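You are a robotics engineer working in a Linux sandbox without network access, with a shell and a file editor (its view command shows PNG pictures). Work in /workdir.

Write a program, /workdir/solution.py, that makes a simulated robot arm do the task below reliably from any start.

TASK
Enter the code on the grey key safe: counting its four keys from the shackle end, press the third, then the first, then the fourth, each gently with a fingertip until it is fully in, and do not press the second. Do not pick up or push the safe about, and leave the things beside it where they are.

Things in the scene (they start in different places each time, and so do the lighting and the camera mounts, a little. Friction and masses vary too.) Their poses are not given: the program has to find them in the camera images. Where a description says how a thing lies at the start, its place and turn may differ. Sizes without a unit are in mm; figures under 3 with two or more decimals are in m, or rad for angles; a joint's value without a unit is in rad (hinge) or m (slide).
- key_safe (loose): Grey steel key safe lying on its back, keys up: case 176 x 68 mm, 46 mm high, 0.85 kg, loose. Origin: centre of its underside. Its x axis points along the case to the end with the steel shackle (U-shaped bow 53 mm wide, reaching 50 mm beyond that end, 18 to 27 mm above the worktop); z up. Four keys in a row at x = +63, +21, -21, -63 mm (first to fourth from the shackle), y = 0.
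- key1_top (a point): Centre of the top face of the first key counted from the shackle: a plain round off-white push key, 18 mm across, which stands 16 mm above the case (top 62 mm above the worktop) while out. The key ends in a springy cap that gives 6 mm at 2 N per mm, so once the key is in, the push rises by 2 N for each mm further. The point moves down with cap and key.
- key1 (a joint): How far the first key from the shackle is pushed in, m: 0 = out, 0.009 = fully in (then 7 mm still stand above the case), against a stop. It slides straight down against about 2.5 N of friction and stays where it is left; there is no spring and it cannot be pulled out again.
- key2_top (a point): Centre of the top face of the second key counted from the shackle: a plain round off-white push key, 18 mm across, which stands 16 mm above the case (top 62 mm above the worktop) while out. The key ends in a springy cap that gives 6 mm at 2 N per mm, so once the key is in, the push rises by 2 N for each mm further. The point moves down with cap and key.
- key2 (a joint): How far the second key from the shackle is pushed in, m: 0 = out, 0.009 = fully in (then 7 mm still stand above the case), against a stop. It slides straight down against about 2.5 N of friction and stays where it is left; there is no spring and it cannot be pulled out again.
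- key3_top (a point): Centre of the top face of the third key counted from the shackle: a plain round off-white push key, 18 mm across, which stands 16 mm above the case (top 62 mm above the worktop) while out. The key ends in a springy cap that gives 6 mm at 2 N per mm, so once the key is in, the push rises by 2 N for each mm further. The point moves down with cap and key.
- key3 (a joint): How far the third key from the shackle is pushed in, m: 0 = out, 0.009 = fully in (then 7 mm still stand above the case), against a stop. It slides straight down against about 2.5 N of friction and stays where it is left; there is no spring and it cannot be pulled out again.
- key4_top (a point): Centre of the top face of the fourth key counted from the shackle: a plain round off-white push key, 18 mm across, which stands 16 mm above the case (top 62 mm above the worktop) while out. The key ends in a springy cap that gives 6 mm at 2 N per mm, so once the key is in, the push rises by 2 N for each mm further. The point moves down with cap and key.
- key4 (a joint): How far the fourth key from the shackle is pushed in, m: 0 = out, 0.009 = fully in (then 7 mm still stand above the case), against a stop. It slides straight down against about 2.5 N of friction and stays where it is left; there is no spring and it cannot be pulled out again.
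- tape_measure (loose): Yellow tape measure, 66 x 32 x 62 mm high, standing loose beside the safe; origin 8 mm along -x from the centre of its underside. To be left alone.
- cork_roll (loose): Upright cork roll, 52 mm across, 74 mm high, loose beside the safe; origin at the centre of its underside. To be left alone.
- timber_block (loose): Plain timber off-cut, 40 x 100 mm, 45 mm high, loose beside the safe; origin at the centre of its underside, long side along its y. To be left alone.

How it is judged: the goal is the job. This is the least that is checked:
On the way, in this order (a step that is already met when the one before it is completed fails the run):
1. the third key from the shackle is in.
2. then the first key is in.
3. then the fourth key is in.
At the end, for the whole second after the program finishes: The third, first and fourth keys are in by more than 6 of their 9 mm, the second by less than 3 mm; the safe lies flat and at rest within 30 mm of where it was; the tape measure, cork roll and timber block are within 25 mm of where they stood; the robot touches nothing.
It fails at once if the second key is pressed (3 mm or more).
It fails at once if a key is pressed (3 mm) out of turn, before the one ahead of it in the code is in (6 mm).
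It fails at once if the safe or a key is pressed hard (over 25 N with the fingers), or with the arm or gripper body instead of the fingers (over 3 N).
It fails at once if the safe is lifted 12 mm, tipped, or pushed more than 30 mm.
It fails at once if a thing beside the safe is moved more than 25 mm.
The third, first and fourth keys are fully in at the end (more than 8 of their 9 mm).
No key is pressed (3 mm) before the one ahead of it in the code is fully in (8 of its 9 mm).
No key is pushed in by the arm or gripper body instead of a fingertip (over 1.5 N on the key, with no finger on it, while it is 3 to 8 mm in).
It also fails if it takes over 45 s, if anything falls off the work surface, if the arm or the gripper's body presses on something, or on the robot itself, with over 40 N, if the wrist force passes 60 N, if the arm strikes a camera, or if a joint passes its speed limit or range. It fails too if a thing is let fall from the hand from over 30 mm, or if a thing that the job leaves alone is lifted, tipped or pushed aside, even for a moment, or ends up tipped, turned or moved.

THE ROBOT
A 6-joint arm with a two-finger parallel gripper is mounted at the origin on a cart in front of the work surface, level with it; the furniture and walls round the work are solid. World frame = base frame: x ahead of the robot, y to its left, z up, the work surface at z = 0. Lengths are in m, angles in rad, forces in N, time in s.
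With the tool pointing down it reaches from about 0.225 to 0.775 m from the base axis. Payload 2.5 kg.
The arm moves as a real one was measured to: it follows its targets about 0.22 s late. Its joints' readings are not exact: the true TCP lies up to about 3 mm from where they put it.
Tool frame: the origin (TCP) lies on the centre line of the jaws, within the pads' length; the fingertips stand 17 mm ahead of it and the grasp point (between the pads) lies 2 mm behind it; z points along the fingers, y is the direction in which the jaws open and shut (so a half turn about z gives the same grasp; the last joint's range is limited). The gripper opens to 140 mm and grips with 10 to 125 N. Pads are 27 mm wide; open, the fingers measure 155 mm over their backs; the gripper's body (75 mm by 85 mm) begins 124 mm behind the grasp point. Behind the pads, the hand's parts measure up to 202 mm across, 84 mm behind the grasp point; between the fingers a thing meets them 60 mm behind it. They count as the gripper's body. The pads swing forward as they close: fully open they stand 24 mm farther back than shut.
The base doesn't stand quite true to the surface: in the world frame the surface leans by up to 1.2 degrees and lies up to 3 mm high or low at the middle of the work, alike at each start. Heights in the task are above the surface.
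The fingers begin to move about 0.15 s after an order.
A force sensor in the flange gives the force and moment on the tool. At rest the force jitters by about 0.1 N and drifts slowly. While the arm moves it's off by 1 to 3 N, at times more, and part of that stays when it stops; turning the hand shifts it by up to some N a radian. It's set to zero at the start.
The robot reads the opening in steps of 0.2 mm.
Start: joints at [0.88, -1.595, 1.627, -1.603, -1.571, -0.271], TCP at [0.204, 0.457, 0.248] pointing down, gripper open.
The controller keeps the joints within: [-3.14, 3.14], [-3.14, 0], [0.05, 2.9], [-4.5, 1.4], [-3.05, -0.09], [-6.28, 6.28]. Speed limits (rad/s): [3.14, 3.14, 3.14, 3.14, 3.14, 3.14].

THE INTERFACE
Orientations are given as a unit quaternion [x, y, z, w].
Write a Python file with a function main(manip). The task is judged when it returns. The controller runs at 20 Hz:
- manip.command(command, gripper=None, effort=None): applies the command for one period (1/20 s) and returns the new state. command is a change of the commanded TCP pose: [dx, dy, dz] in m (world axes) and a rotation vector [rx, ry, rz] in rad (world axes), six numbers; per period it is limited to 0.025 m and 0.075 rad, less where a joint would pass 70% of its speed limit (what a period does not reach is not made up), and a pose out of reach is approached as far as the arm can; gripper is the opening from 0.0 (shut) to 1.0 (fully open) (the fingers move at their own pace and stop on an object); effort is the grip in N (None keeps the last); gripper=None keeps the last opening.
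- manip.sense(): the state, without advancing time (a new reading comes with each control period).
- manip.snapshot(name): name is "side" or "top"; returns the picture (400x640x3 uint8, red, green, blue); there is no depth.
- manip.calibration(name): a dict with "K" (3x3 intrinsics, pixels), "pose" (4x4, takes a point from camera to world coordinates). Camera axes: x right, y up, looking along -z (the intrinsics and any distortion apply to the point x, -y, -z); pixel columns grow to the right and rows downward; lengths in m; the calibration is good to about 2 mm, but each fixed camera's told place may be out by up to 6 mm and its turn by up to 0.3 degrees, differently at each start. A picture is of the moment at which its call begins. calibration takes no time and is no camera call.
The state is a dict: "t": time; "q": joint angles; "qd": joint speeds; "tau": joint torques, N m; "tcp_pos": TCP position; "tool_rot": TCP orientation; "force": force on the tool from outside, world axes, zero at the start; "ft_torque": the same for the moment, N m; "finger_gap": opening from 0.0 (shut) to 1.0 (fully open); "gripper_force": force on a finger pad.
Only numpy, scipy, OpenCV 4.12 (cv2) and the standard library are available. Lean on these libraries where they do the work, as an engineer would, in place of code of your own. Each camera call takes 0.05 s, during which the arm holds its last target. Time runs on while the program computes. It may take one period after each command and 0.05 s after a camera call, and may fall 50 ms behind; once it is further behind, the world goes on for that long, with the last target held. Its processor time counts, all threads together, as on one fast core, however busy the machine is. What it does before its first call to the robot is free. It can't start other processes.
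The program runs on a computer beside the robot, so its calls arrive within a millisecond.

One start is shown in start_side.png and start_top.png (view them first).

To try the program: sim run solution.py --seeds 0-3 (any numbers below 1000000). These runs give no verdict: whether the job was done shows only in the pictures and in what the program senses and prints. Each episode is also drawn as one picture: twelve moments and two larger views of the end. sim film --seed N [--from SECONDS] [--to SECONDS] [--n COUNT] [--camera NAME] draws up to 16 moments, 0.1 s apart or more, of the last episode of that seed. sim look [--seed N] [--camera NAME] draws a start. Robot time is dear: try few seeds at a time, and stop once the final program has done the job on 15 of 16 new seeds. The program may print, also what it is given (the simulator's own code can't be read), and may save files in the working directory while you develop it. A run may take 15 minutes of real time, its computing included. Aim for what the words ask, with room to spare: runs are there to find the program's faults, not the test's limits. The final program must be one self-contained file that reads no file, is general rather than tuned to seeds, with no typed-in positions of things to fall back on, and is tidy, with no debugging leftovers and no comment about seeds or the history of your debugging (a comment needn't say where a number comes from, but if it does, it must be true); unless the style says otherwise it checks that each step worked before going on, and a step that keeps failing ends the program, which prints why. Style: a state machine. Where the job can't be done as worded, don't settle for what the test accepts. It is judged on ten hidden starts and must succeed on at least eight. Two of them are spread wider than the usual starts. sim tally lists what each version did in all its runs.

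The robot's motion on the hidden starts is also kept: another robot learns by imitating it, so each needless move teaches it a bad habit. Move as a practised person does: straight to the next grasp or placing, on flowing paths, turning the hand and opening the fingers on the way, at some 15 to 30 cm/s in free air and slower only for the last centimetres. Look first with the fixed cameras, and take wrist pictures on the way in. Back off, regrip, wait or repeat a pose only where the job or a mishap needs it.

View /workdir/start_side.png

View /workdir/start_top.png

```bash
cd /workdir; ls -la; sim --help; sim run --help; sim look --help; sim film --help; nproc; python3 -c "import cv2,scipy,numpy;print(cv2.__version__,scipy.__version__,numpy.__version__)"
```

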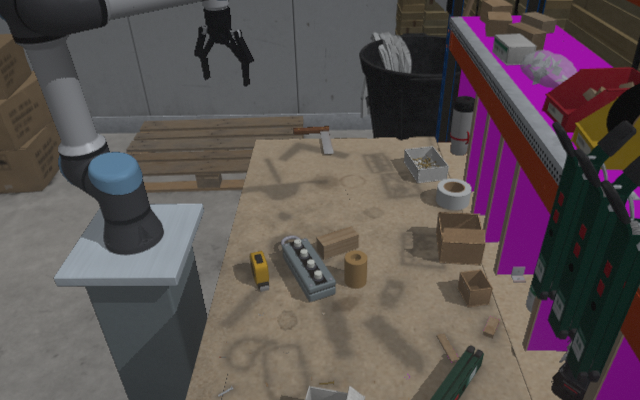

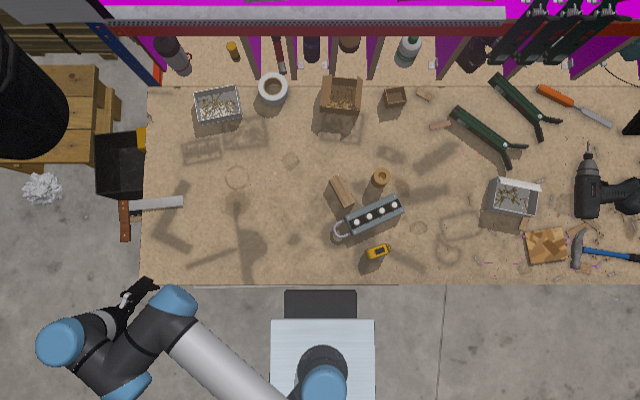

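```text
total 740
drwxr-xr-x  3 agent agent   4096 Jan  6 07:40 .
drwxr-xr-x 23 root  root    4096 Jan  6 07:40 ..
drwxr-xr-x  2 agent agent   4096 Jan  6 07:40 pics
-rw-r--r--  1 agent agent 341620 Jan  1  1970 start_side.png
-rw-r--r--  1 agent agent 400068 Jan  1  1970 start_top.png
usage: sim [-h] {run,look,film,tally} ...

positional arguments:
  {run,look,film,tally}

options:
  -h, --help            show this help message and exit
usage: sim run [-h] [--seeds SEEDS] [--film] program

positional arguments:
  program

options:
  -h, --help     show this help message and exit
  --seeds SEEDS
  --film
usage: sim look [-h] [--seed SEED] [--camera CAMERA]

options:
  -h, --help       show this help message and exit
  --seed SEED
  --camera CAMERA
usage: sim film [-h] [--seed SEED] [--from START] [--to STOP] [--n N]
                [--camera CAMERA]

options:
  -h, --help       show this help message and exit
  --seed SEED
  --from START
  --to STOP
  --n N
  --camera CAMERA
4
4.12.0 1.16.1 2.3.5
```

```bash
cd /workdir; mkdir -p data; cat > grab.py <<'E'
import numpy as np, cv2, os, pickle, time
def main(manip):
    d={n:(manip.snapshot(n),manip.calibration(n)) for n in ("side","top")}
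    d['s']=manip.sense()
    k=len(os.listdir('data'))
    pickle.dump(d,open(f'data/s{k:03d}_{os.getpid()}.pkl','wb'))
    np.set_printoptions(precision=4,suppress=True)
    print(k,d['side'][1],d['top'][1],d['s'])
E
time sim run grab.py --seeds 0-1; ls data pics; sim look --seed 2; sim tally
```

```text
seed 0: ran (1.4 s)
  peaks (forces smoothed over 0.04 s; joint_speed as a share of its limit): {'wrist_N': 0.02, 'joint_speed': 0.0}
  printed:
    0 {'K': array([[512.9852,   0.    , 323.7354],
           [  0.    , 512.9852, 206.1711],
           [  0.    ,   0.    ,   1.    ]]), 'pose': array([[ 0.9997,  0.0227, -0.0001,  0.5059],
           [-0.0135,  0.5907, -0.8068, -1.0515],
           [-0.0183,  0.8066,  0.5908,  0.8431],
           [ 0.    ,  0.    ,  0.    ,  1.    ]])} {'K': array([[440.3382,   0.    , 318.6085],
           [  0.    , 440.3382, 200.9528],
           [  0.    ,   0.    ,   1.    ]]), 'pose': array([[ 0.0026,  0.9931, -0.1176,  0.3712],
           [-0.9999,  0.0041,  0.0121,  0.0437],
           [ 0.0125,  0.1176,  0.993 ,  1.3748],
           [ 0.    ,  0.    ,  0.    ,  1.    ]])} {'t': 0.1, 'q': array([ 0.8797, -1.5945,  1.6272, -1.6035, -1.5708, -0.2713]), 'qd': array([ 0.0008,  0.0004, -0.0005,  0.0008, -0.0004,  0.0005]), 'tau': array([  0.0388, -22.2376, -23.7251,  -2.6448,   0.0031,   0.0032]), 'tcp_pos': array([0.2038, 0.4566, 0.2482]), 'tool_rot': array([0.8389, 0.5443, 0.    , 0.    ]), 'force': array([-0.0128, -0.1444,  0.0698]), 'ft_torque': array([-0.003 ,  0.0053,  0.0008]), 'gripper_force': 0.0, 'finger_gap': 0.9997499999999999}
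seed 1: ran (1.4 s)
  peaks (forces smoothed over 0.04 s; joint_speed as a share of its limit): {'wrist_N': 0.02, 'joint_speed': 0.0}
  printed:
    1 {'K': array([[512.9852,   0.    , 323.7354],
           [  0.    , 512.9852, 206.1711],
           [  0.    ,   0.    ,   1.    ]]), 'pose': array([[ 0.9999,  0.0019,  0.0117,  0.5235],
           [ 0.008 ,  0.616 , -0.7877, -1.0463],
           [-0.0087,  0.7877,  0.616 ,  0.8663],
           [ 0.    ,  0.    ,  0.    ,  1.    ]])} {'K': array([[440.3382,   0.    , 318.6085],
           [  0.    , 440.3382, 200.9528],
           [  0.    ,   0.    ,   1.    ]]), 'pose': array([[-0.0192,  0.9955, -0.0932,  0.371 ],
           [-0.9997, -0.0177,  0.0171,  0.033 ],
           [ 0.0154,  0.0935,  0.9955,  1.3704],
           [ 0.    ,  0.    ,  0.    ,  1.    ]])} {'t': 0.1, 'q': array([ 0.8797, -1.5945,  1.6272, -1.6035, -1.5708, -0.2713]), 'qd': array([-0.0002, -0.0003, -0.0009,  0.0003,  0.0001,  0.0003]), 'tau': array([  0.0242, -22.2281, -23.7173,  -2.6448,   0.0065,   0.0043]), 'tcp_pos': array([0.2038, 0.4566, 0.2482]), 'tool_rot': array([0.8389, 0.5443, 0.    , 0.    ]), 'force': array([ 0.2157, -0.0358,  0.0778]), 'ft_torque': array([ 0.0021, -0.0024,  0.0004]), 'gripper_force': 0.0, 'finger_gap': 0.9997499999999999}
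2 run
data:
s000_877.pkl
s001_878.pkl

pics:
picture: /workdir/pics/look_1.png
version 1, grab.py: 2 runs, on seeds 0-1; peak wrist force 0 N, highest fall 0 mm, largest shift of a thing to be left alone 0 mm
The program as it stands hasn't run.

real	0m7.380s
user	0m0.030s
sys	0m0.004s
```

View /workdir/pics/look_1.png

```bash
cd /workdir; python3 -c "
import pickle,cv2,glob,numpy as np
rows=[]
for f in sorted(glob.glob('data/*.pkl')):
    d=pickle.load(open(f,'rb')); print(d['top'][1].keys())
    r=[]
    for n in ('top','side'):
        im,c=d[n]; p=np.linalg.inv(c['pose'])@[0.48,-0.12,0.04,1]; u=c['K']@[p[0],-p[1],-p[2]]; u=(u[:2]/u[2]).astype(int)
        r.append(cv2.resize(im[u[1]-60:u[1]+60,u[0]-80:u[0]+80,::-1],None,fx=5,fy=5,interpolation=cv2.INTER_CUBIC))
    rows.append(np.hstack(r))
cv2.imwrite('z.png',np.vstack(rows))
print(cv2.imread('pics/look_1.png').shape)
"
```

View /workdir/z.png

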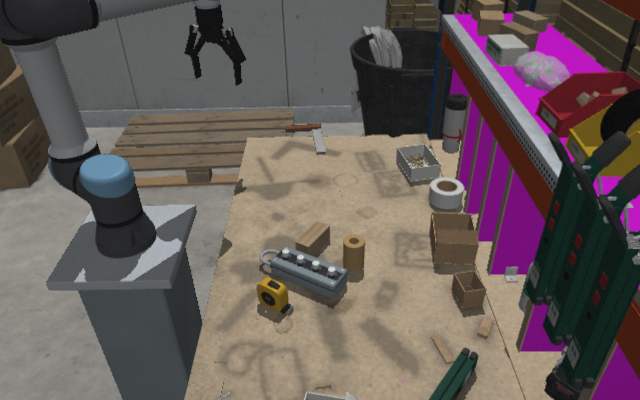

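```text
dict_keys(['K', 'pose'])
dict_keys(['K', 'pose'])
(400, 640, 3)
```

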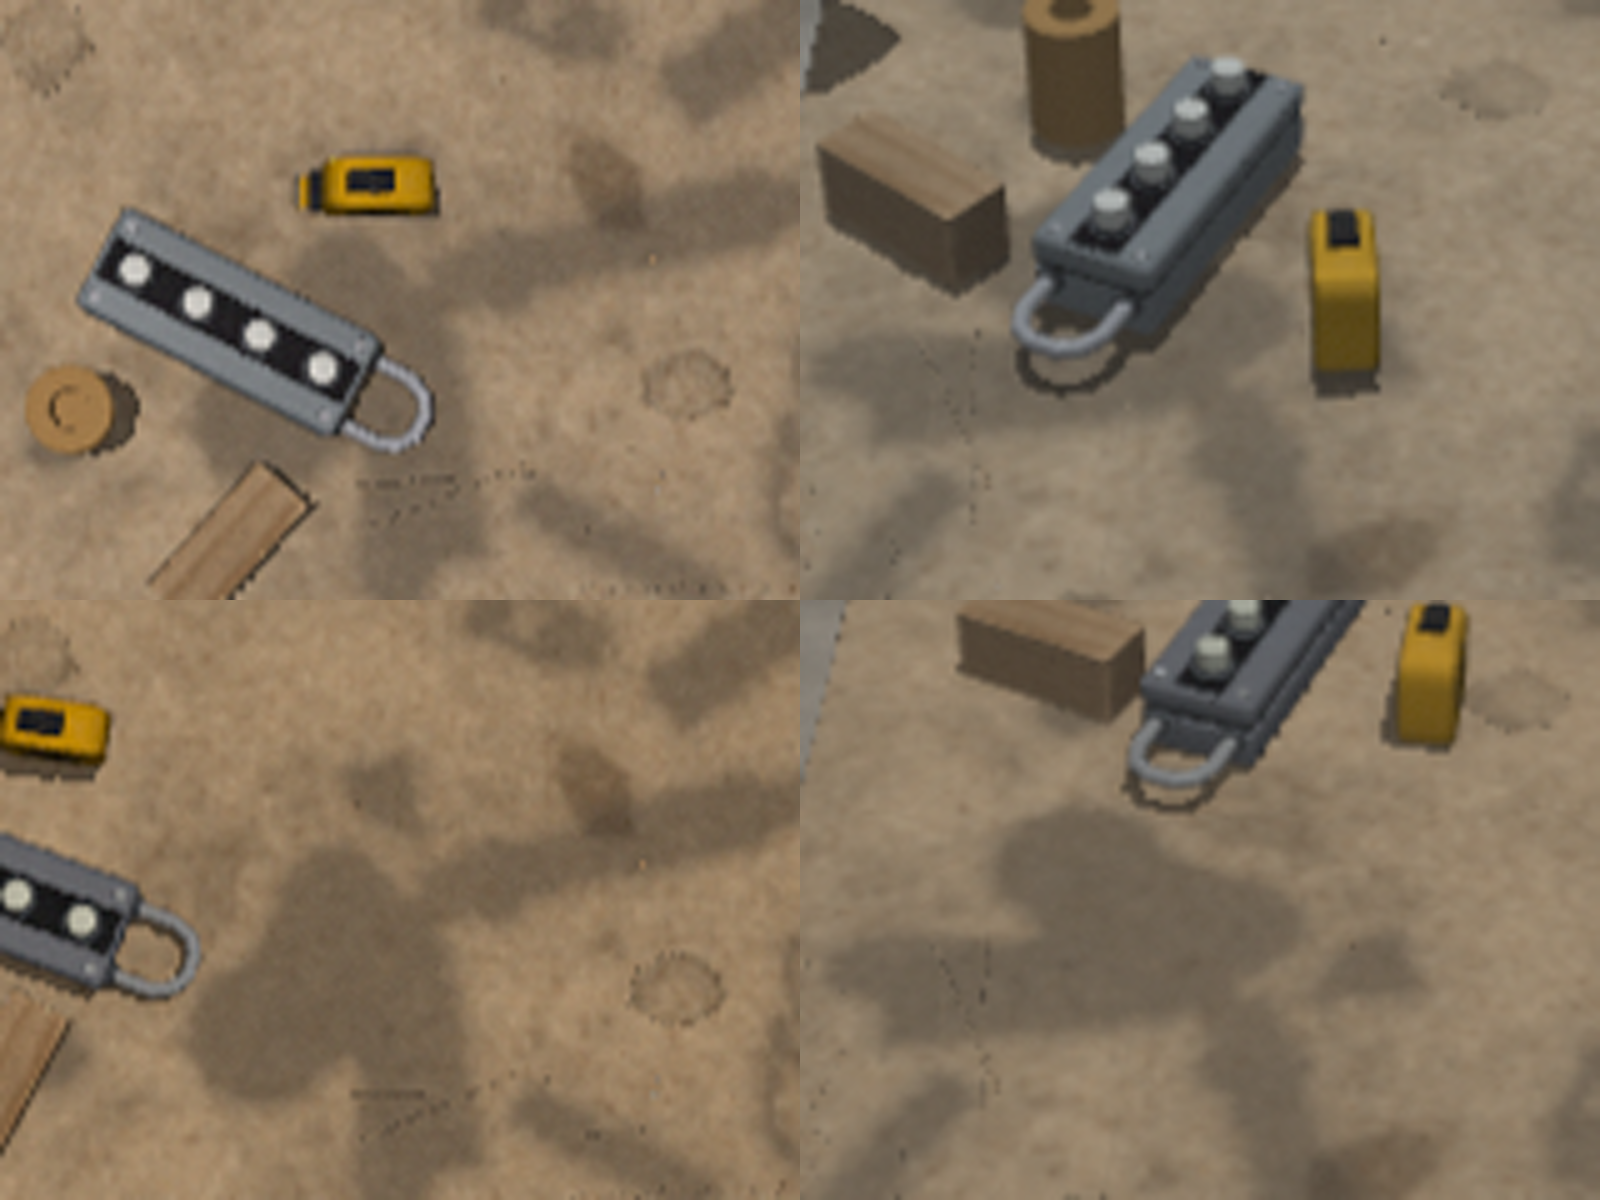

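```bash
cd /workdir; mkdir -p looks; for s in $(seq 100 123); do for c in top side; do p=$(sim look --seed $s --camera $c | awk '{print $2}'); mv $p looks/${c}_$s.png; done; done; python3 -c "
import cv2,numpy as np
for c,sl in (('top',np.s_[120:300,200:440]),('side',np.s_[160:340,200:440])):
    ims=[cv2.imread(f'looks/{c}_{s}.png')[sl] for s in range(100,124)]
    cv2.imwrite(f'z_{c}.png',cv2.resize(np.vstack([np.hstack(ims[i:i+6]) for i in range(0,24,6)]),None,fx=1.3,fy=1.3))
"
```

View /workdir/z_top.png

View /workdir/z_side.png

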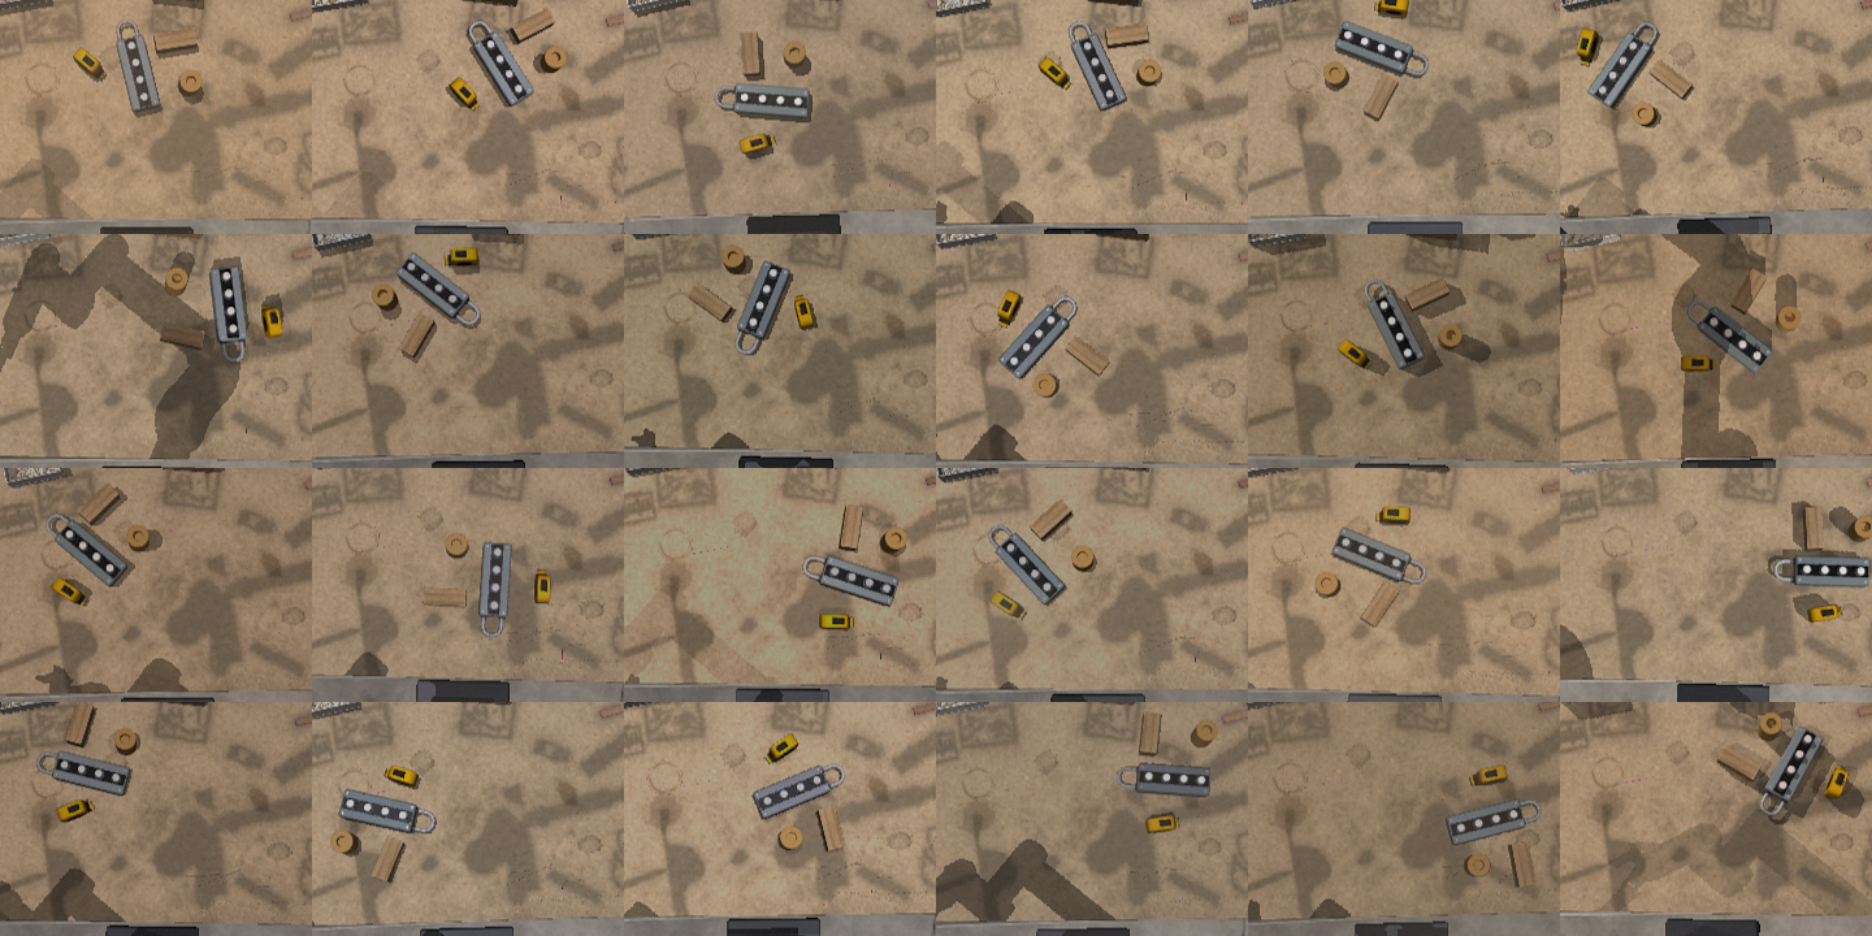

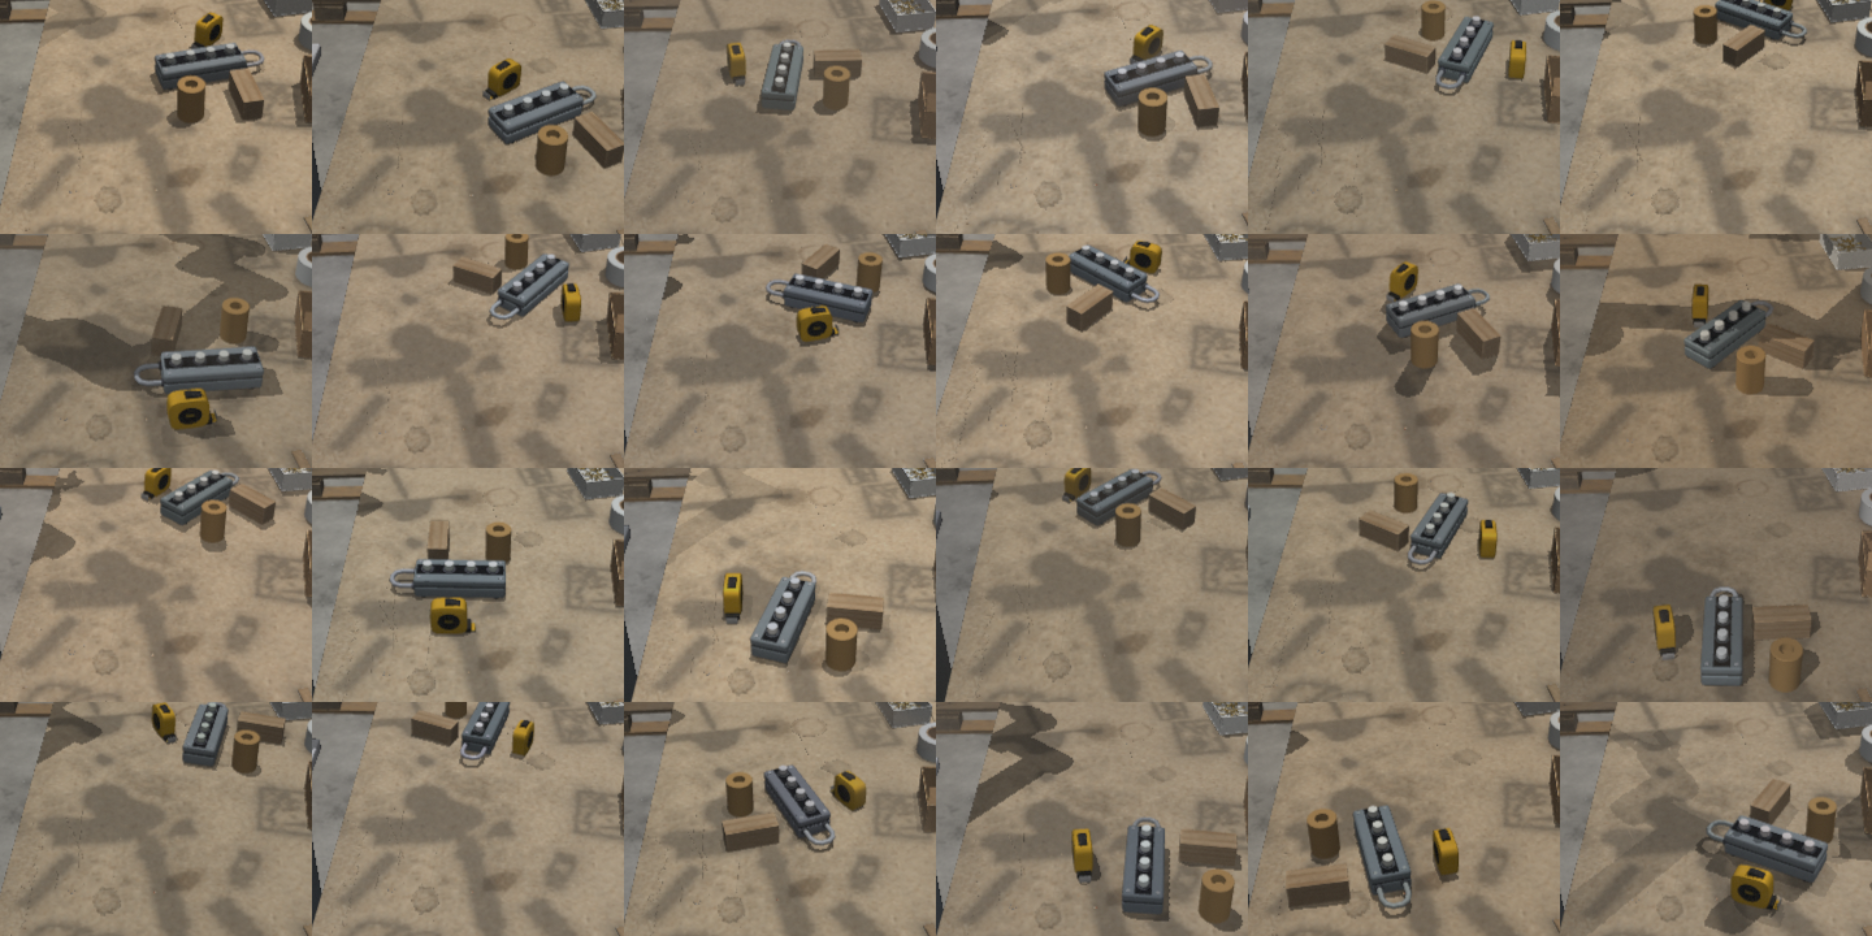

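```bash
cd /workdir; cat > solution.py <<'E'
"""Enter the code 3-1-4 on the key safe with the shut fingertips.

LOOK     find the row of keys and the shackle end with the two fixed cameras
TRAVEL   sweep to just above the next key, shutting and turning the hand on the way
PRESS    push the key in under force control until its cap springs against the stop
LEAVE    lift the hand clear
"""
from enum import Enum, auto

import cv2
import numpy as np
from scipy import ndimage, optimize
from scipy.interpolate import BPoly
from scipy.spatial.transform import Rotation

# The safe, in its own frame.
CODE = (3, 1, 4)
KEY_X = np.array([0.063, 0.021, -0.021, -0.063])
KEY_RADIUS = 0.009
KEY_TOP = 0.062
KEY_TRAVEL = 0.009
CAP_RATE = 2000.0
CASE_TOP = 0.046
SHACKLE_END = 0.138
SHACKLE_RADIUS = 0.0265
SHACKLE_BAR = 0.009
SHACKLE_Z = 0.0225

# The robot.
PERIOD = 0.05
TIP_AHEAD = 0.017
REACH = (0.225, 0.775)
UP = np.array([0.0, 0.0, 1.0])

# Seeing.
MIN_KEY_CONTRAST = 0.35
MIN_SHACKLE_LEAD = 0.08
CAMERA_PLACE_SIGMA = 0.003
CAMERA_TURN_SIGMA = 0.0025
SURFACE_SIGMA = 0.003


class StepFailed(Exception):
    """A step's check did not pass."""


class View:
    """One picture from a fixed camera, which can be sampled at world points."""

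    def __init__(self, manip, name):
        picture = manip.snapshot(name).astype(np.float32)
        calibration = manip.calibration(name)
        pose = np.asarray(calibration["pose"])
        self.origin = pose[:3, 3]
        self.to_pixel = np.asarray(calibration["K"]) @ np.diag([1, -1, -1]) @ pose[:3, :3].T
        logs = np.log(cv2.GaussianBlur(picture, (0, 0), 0.6) + 8.0)
        self.light = logs.mean(axis=2)
        self.blueness = logs[..., 2] - logs[..., 0]

    def project(self, points):
        pixels = (points - self.origin) @ self.to_pixel.T
        return pixels[..., :2] / pixels[..., 2:]

    def on_plane(self, pixels, z):
        rays = np.c_[pixels, np.ones(len(pixels))] @ np.linalg.inv(self.to_pixel).T
        return self.origin + rays * ((z - self.origin[2]) / rays[:, 2:])

    def sample(self, layer, points):
        pixels = self.project(points)
        return ndimage.map_coordinates(
            layer, [pixels[..., 1], pixels[..., 0]], order=1, mode="nearest")


def to_world(pose, points):
    """Safe-frame points in the world; pose is (x, y, yaw), or an array of such."""
    x, y, yaw = np.moveaxis(np.asarray(pose), -1, 0)[..., None]
    cos, sin = np.cos(yaw), np.sin(yaw)
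    px, py, pz = points.T
    return np.stack(np.broadcast_arrays(x + cos * px - sin * py, y + sin * px + cos * py, pz), -1)


def on_row(xs, z):
    return np.c_[xs, np.zeros(len(xs)), np.full(len(xs), z)]


def arc(radius, angles):
    return radius * np.c_[np.cos(angles), np.sin(angles), np.zeros(len(angles))]


def key_rings(view, pose, radius):
    """Mean brightness on a ring about each of the four key tops."""
    ring = arc(radius, np.linspace(0, 2 * np.pi, 12, endpoint=False))
    points = (on_row(KEY_X, KEY_TOP)[:, None] + ring).reshape(-1, 3)
    light = view.sample(view.light, to_world(pose, points))
    return light.reshape(light.shape[:-1] + (len(KEY_X), len(ring))).mean(-1)


def key_contrast(view, pose):
    """How far the faintest of the four keys stands out from its surroundings."""
    return (key_rings(view, pose, 0.4 * KEY_RADIUS) - key_rings(view, pose, 1.4 * KEY_RADIUS)).min(-1)


def fit_row(view, guesses):
    """The best of the guessed poses, refined onto the key tops, and its contrast."""
    def misfit(pose):
        return np.mean(key_rings(view, pose, 1.25 * KEY_RADIUS) - key_rings(view, pose, 0.7 * KEY_RADIUS))

    guess = guesses[np.argmax(key_contrast(view, guesses))]
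    simplex = guess + np.vstack([np.zeros(3), np.diag([0.001, 0.001, 0.02])])
    pose = optimize.minimize(misfit, guess, method="Nelder-Mead",
                             options={"initial_simplex": simplex, "xatol": 2e-4, "fatol": 1e-3}).x
    return pose, key_contrast(view, pose)


def row_guesses(view):
    """Poses from pairs of bright spots in reach that lie as far apart as the end keys."""
    spots = cv2.GaussianBlur(view.light, (0, 0), 1.6) - cv2.GaussianBlur(view.light, (0, 0), 3.2)
    rows, cols = np.nonzero((spots == ndimage.maximum_filter(spots, 5)) & (spots > 0.06))
    points = view.on_plane(np.c_[cols, rows], KEY_TOP)[:, :2]
    points = points[(np.linalg.norm(points, axis=1) < REACH[1]) & (points[:, 0] > 0)]
    first, last = (points[index] for index in np.triu_indices(len(points), 1))
    span = first - last
    fits = np.abs(np.linalg.norm(span, axis=1) - np.ptp(KEY_X)) < 0.008
    if not fits.any():
        raise StepFailed("no row of keys in the top picture")
    return np.c_[(first + last) / 2, np.arctan2(span[:, 1], span[:, 0])][fits]


def shackle_evidence(view, pose):
    """How much greyer than the worktop beside it the bow at the pose's +x end is."""
    angles = np.linspace(-1.3, 1.3, 15)
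    centre = np.array([SHACKLE_END - SHACKLE_RADIUS, 0, SHACKLE_Z])
    bow, inside, outside = (
        view.sample(view.blueness, to_world(pose, centre + arc(radius, angles)))
        for radius in SHACKLE_RADIUS - SHACKLE_BAR / 2 + np.array([0, -0.011, 0.011]))
    return np.mean(bow - (inside + outside) / 2)


def placing_weight(view, pose):
    """Inverse covariance of the safe's place on the worktop as this camera tells it."""
    ray = np.array([pose[0], pose[1], KEY_TOP]) - view.origin
    slide = np.c_[np.eye(2), -ray[:2] / ray[2]]
    variance = CAMERA_PLACE_SIGMA ** 2 + CAMERA_TURN_SIGMA ** 2 * (ray @ ray)
    covariance = variance * slide @ slide.T + SURFACE_SIGMA ** 2 * np.outer(slide[:, 2], slide[:, 2])
    return np.linalg.inv(covariance)


def find_safe(top, side):
    """The safe's pose (x, y, yaw), with its x axis towards the shackle."""
    pose, contrast = fit_row(top, row_guesses(top))
    if contrast < MIN_KEY_CONTRAST:
        raise StepFailed(f"the keys are too faint in the top picture (contrast {contrast:.2f})")
    turned = pose + [0, 0, np.pi]
    lead = shackle_evidence(top, pose) - shackle_evidence(top, turned)
    if abs(lead) < MIN_SHACKLE_LEAD:
        raise StepFailed("cannot tell which end has the shackle")
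    if lead < 0:
        pose = turned

    shifts = np.mgrid[-0.024:0.025:0.002, -0.032:0.033:0.002, 0:1].reshape(3, -1).T
    side_pose, side_contrast = fit_row(side, pose + shifts)
    print('DBG', np.round([contrast, abs(lead), side_contrast],2), pose.round(3), ((side_pose-pose)*1000).round(1)) #DBG
    find_safe.dbg = pose.copy(), side_pose #DBG
    if side_contrast > MIN_KEY_CONTRAST / 2:
        top_weight, side_weight = placing_weight(top, pose), placing_weight(side, side_pose)
        pose[:2] += np.linalg.solve(top_weight + side_weight, side_weight @ (side_pose - pose)[:2])
    return pose
E
cat > offl.py <<'E'
import pickle,glob,cv2,numpy as np,time,sys
import solution as S
class M:
    def __init__(s,d): s.d=d
    def snapshot(s,n): return s.d[n][0]
    def calibration(s,n): return s.d[n][1]
ds=[pickle.load(open(f,'rb')) for f in sorted(glob.glob('data/s*.pkl'))]
for f in sorted(glob.glob('looks/top_*.png')):
    ds.append({n:(cv2.imread(f.replace('top',n))[...,::-1],ds[0][n][1]) for n in ('top','side')})
ims=[]
for d in ds:
    m=M(d);t=time.time()
    top,side=S.View(m,'top'),S.View(m,'side')
    try: S.find_safe(top,side)
    except S.StepFailed as e: print(e); continue
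    p,sp=S.find_safe.dbg
    g=S.row_guesses(top); far=np.linalg.norm(g[:,:2]-p[:2],axis=1)>0.01
    print('   t %.3f runner-up %.2f'%(time.time()-t,S.key_contrast(top,g[far]).max()))
    c=top.project(np.array([p[0],p[1],.062])).astype(int)
    im=cv2.resize(np.ascontiguousarray(d['top'][0][c[1]-50:c[1]+50,c[0]-50:c[0]+50,::-1]),None,fx=2,fy=2)
    for i,k in enumerate(top.project(S.to_world(p,S.on_row(S.KEY_X,.062)))):
        cv2.circle(im,tuple(np.round((k-c+50)*2+.5).astype(int).tolist()),2,(0,0,255) if i==0 else (0,160,0),-1)
    ims.append(im)
while len(ims)%9: ims.append(ims[0]*0)
cv2.imwrite('z.png',np.vstack([np.hstack(ims[i:i+9]) for i in range(0,len(ims),9)]))
E
python3 offl.py
```

View /workdir/z.png

```text
DBG [1.13 0.3  0.38] [ 0.469 -0.013  4.235] [-4.3  1.2  4.4]
   t 0.068 runner-up 0.34
DBG [1.16 0.39 0.38] [0.496 0.134 4.33 ] [  9.  -15.2   2.2]
   t 0.058 runner-up 0.48
DBG [0.8  0.27 0.46] [0.608 0.068 0.246] [-22.  -23.1 -20.9]
   t 0.054 runner-up 0.32
DBG [1.03 0.28 0.05] [ 0.62  -0.06   0.544] [-20.9 -22.9 -85.3]
   t 0.066 runner-up 0.40
DBG [1.03 0.27 0.06] [0.542 0.045 1.493] [-15.6 -27.2 -66.1]
   t 0.059 runner-up 0.32
DBG [1.02 0.26 0.44] [0.611 0.01  0.428] [  1.1  -6.5 -17.1]
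   t 0.059 runner-up 0.67
DBG [1.12 0.33 0.2 ] [0.67  0.098 4.348] [-23.4 -21.8 -28.1]
   t 0.057 runner-up 0.68
DBG [0.89 0.34 0.03] [ 0.614  0.253 -0.58 ] [  0.7 -40.4 -14.6]
   t 0.059 runner-up 0.44
DBG [1.18 0.34 0.52] [ 0.617 -0.147  3.254] [-24.  -20.7 -52.6]
   t 0.062 runner-up 0.71
DBG [1.01 0.38 0.4 ] [0.661 0.11  4.048] [-24.7 -13.3 -12.9]
   t 0.059 runner-up 0.72
DBG [ 1.19  0.35 -0.08] [0.627 0.064 2.765] [  5.1 -30.1 -41. ]
   t 0.066 runner-up 0.76
DBG [1.01 0.39 0.39] [ 0.525  0.162 -0.718] [  3.2 -16.7 -57.6]
   t 0.059 runner-up 0.32
DBG [1.35 0.33 0.36] [0.553 0.044 0.46 ] [ -2.5 -33.6 -11.4]
   t 0.059 runner-up 0.67
DBG [1.13 0.35 0.08] [ 0.53  -0.02   0.906] [ 11.1 -25.3 -58.2]
   t 0.058 runner-up 0.24
DBG [1.19 0.25 0.27] [0.579 0.179 0.877] [  9.4   2.6 -73.2]
   t 0.064 runner-up 0.63
DBG [ 0.8   0.25 -0.  ] [ 0.516 -0.04   3.083] [-28.4  17.2 342.1]
   t 0.075 runner-up 0.32
DBG [0.88 0.34 0.41] [ 0.513 -0.162  1.254] [-11.  -37.2 -12.6]
   t 0.062 runner-up 0.60
DBG [0.98 0.33 0.3 ] [0.542 0.171 0.756] [ 5.9 13.  -3.7]
   t 0.059 runner-up 0.42
DBG [0.81 0.34 0.34] [0.576 0.102 4.328] [ -3.5 -25.2 -14.5]
   t 0.057 runner-up 0.30
DBG [1.31 0.31 0.25] [ 0.536 -0.249  1.532] [-11.  -34.8   3.8]
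   t 0.060 runner-up 0.53
DBG [1.02 0.3  0.43] [0.612 0.179 1.323] [ -3.5 -10.3  -7.6]
   t 0.058 runner-up 0.59
DBG [0.88 0.35 0.38] [0.523 0.236 4.499] [ 17.  -24.1 -78.1]
   t 0.062 runner-up 0.68
DBG [0.85 0.33 0.01] [ 0.567 -0.004 -1.167] [-22.6 -25.7  36. ]
   t 0.061 runner-up 0.50
DBG [ 1.    0.24 -0.01] [ 0.597 -0.169  1.503] [ -5.9  10.  -31.9]
   t 0.076 runner-up 0.29
DBG [0.91 0.32 0.26] [ 0.497 -0.168 -1.314] [-20.5 -41.6 -33.6]
   t 0.062 runner-up 0.61
DBG [1.25 0.34 0.04] [ 0.637 -0.161  2.645] [  23.1   33.6 -108.4]
   t 0.063 runner-up 0.51
```

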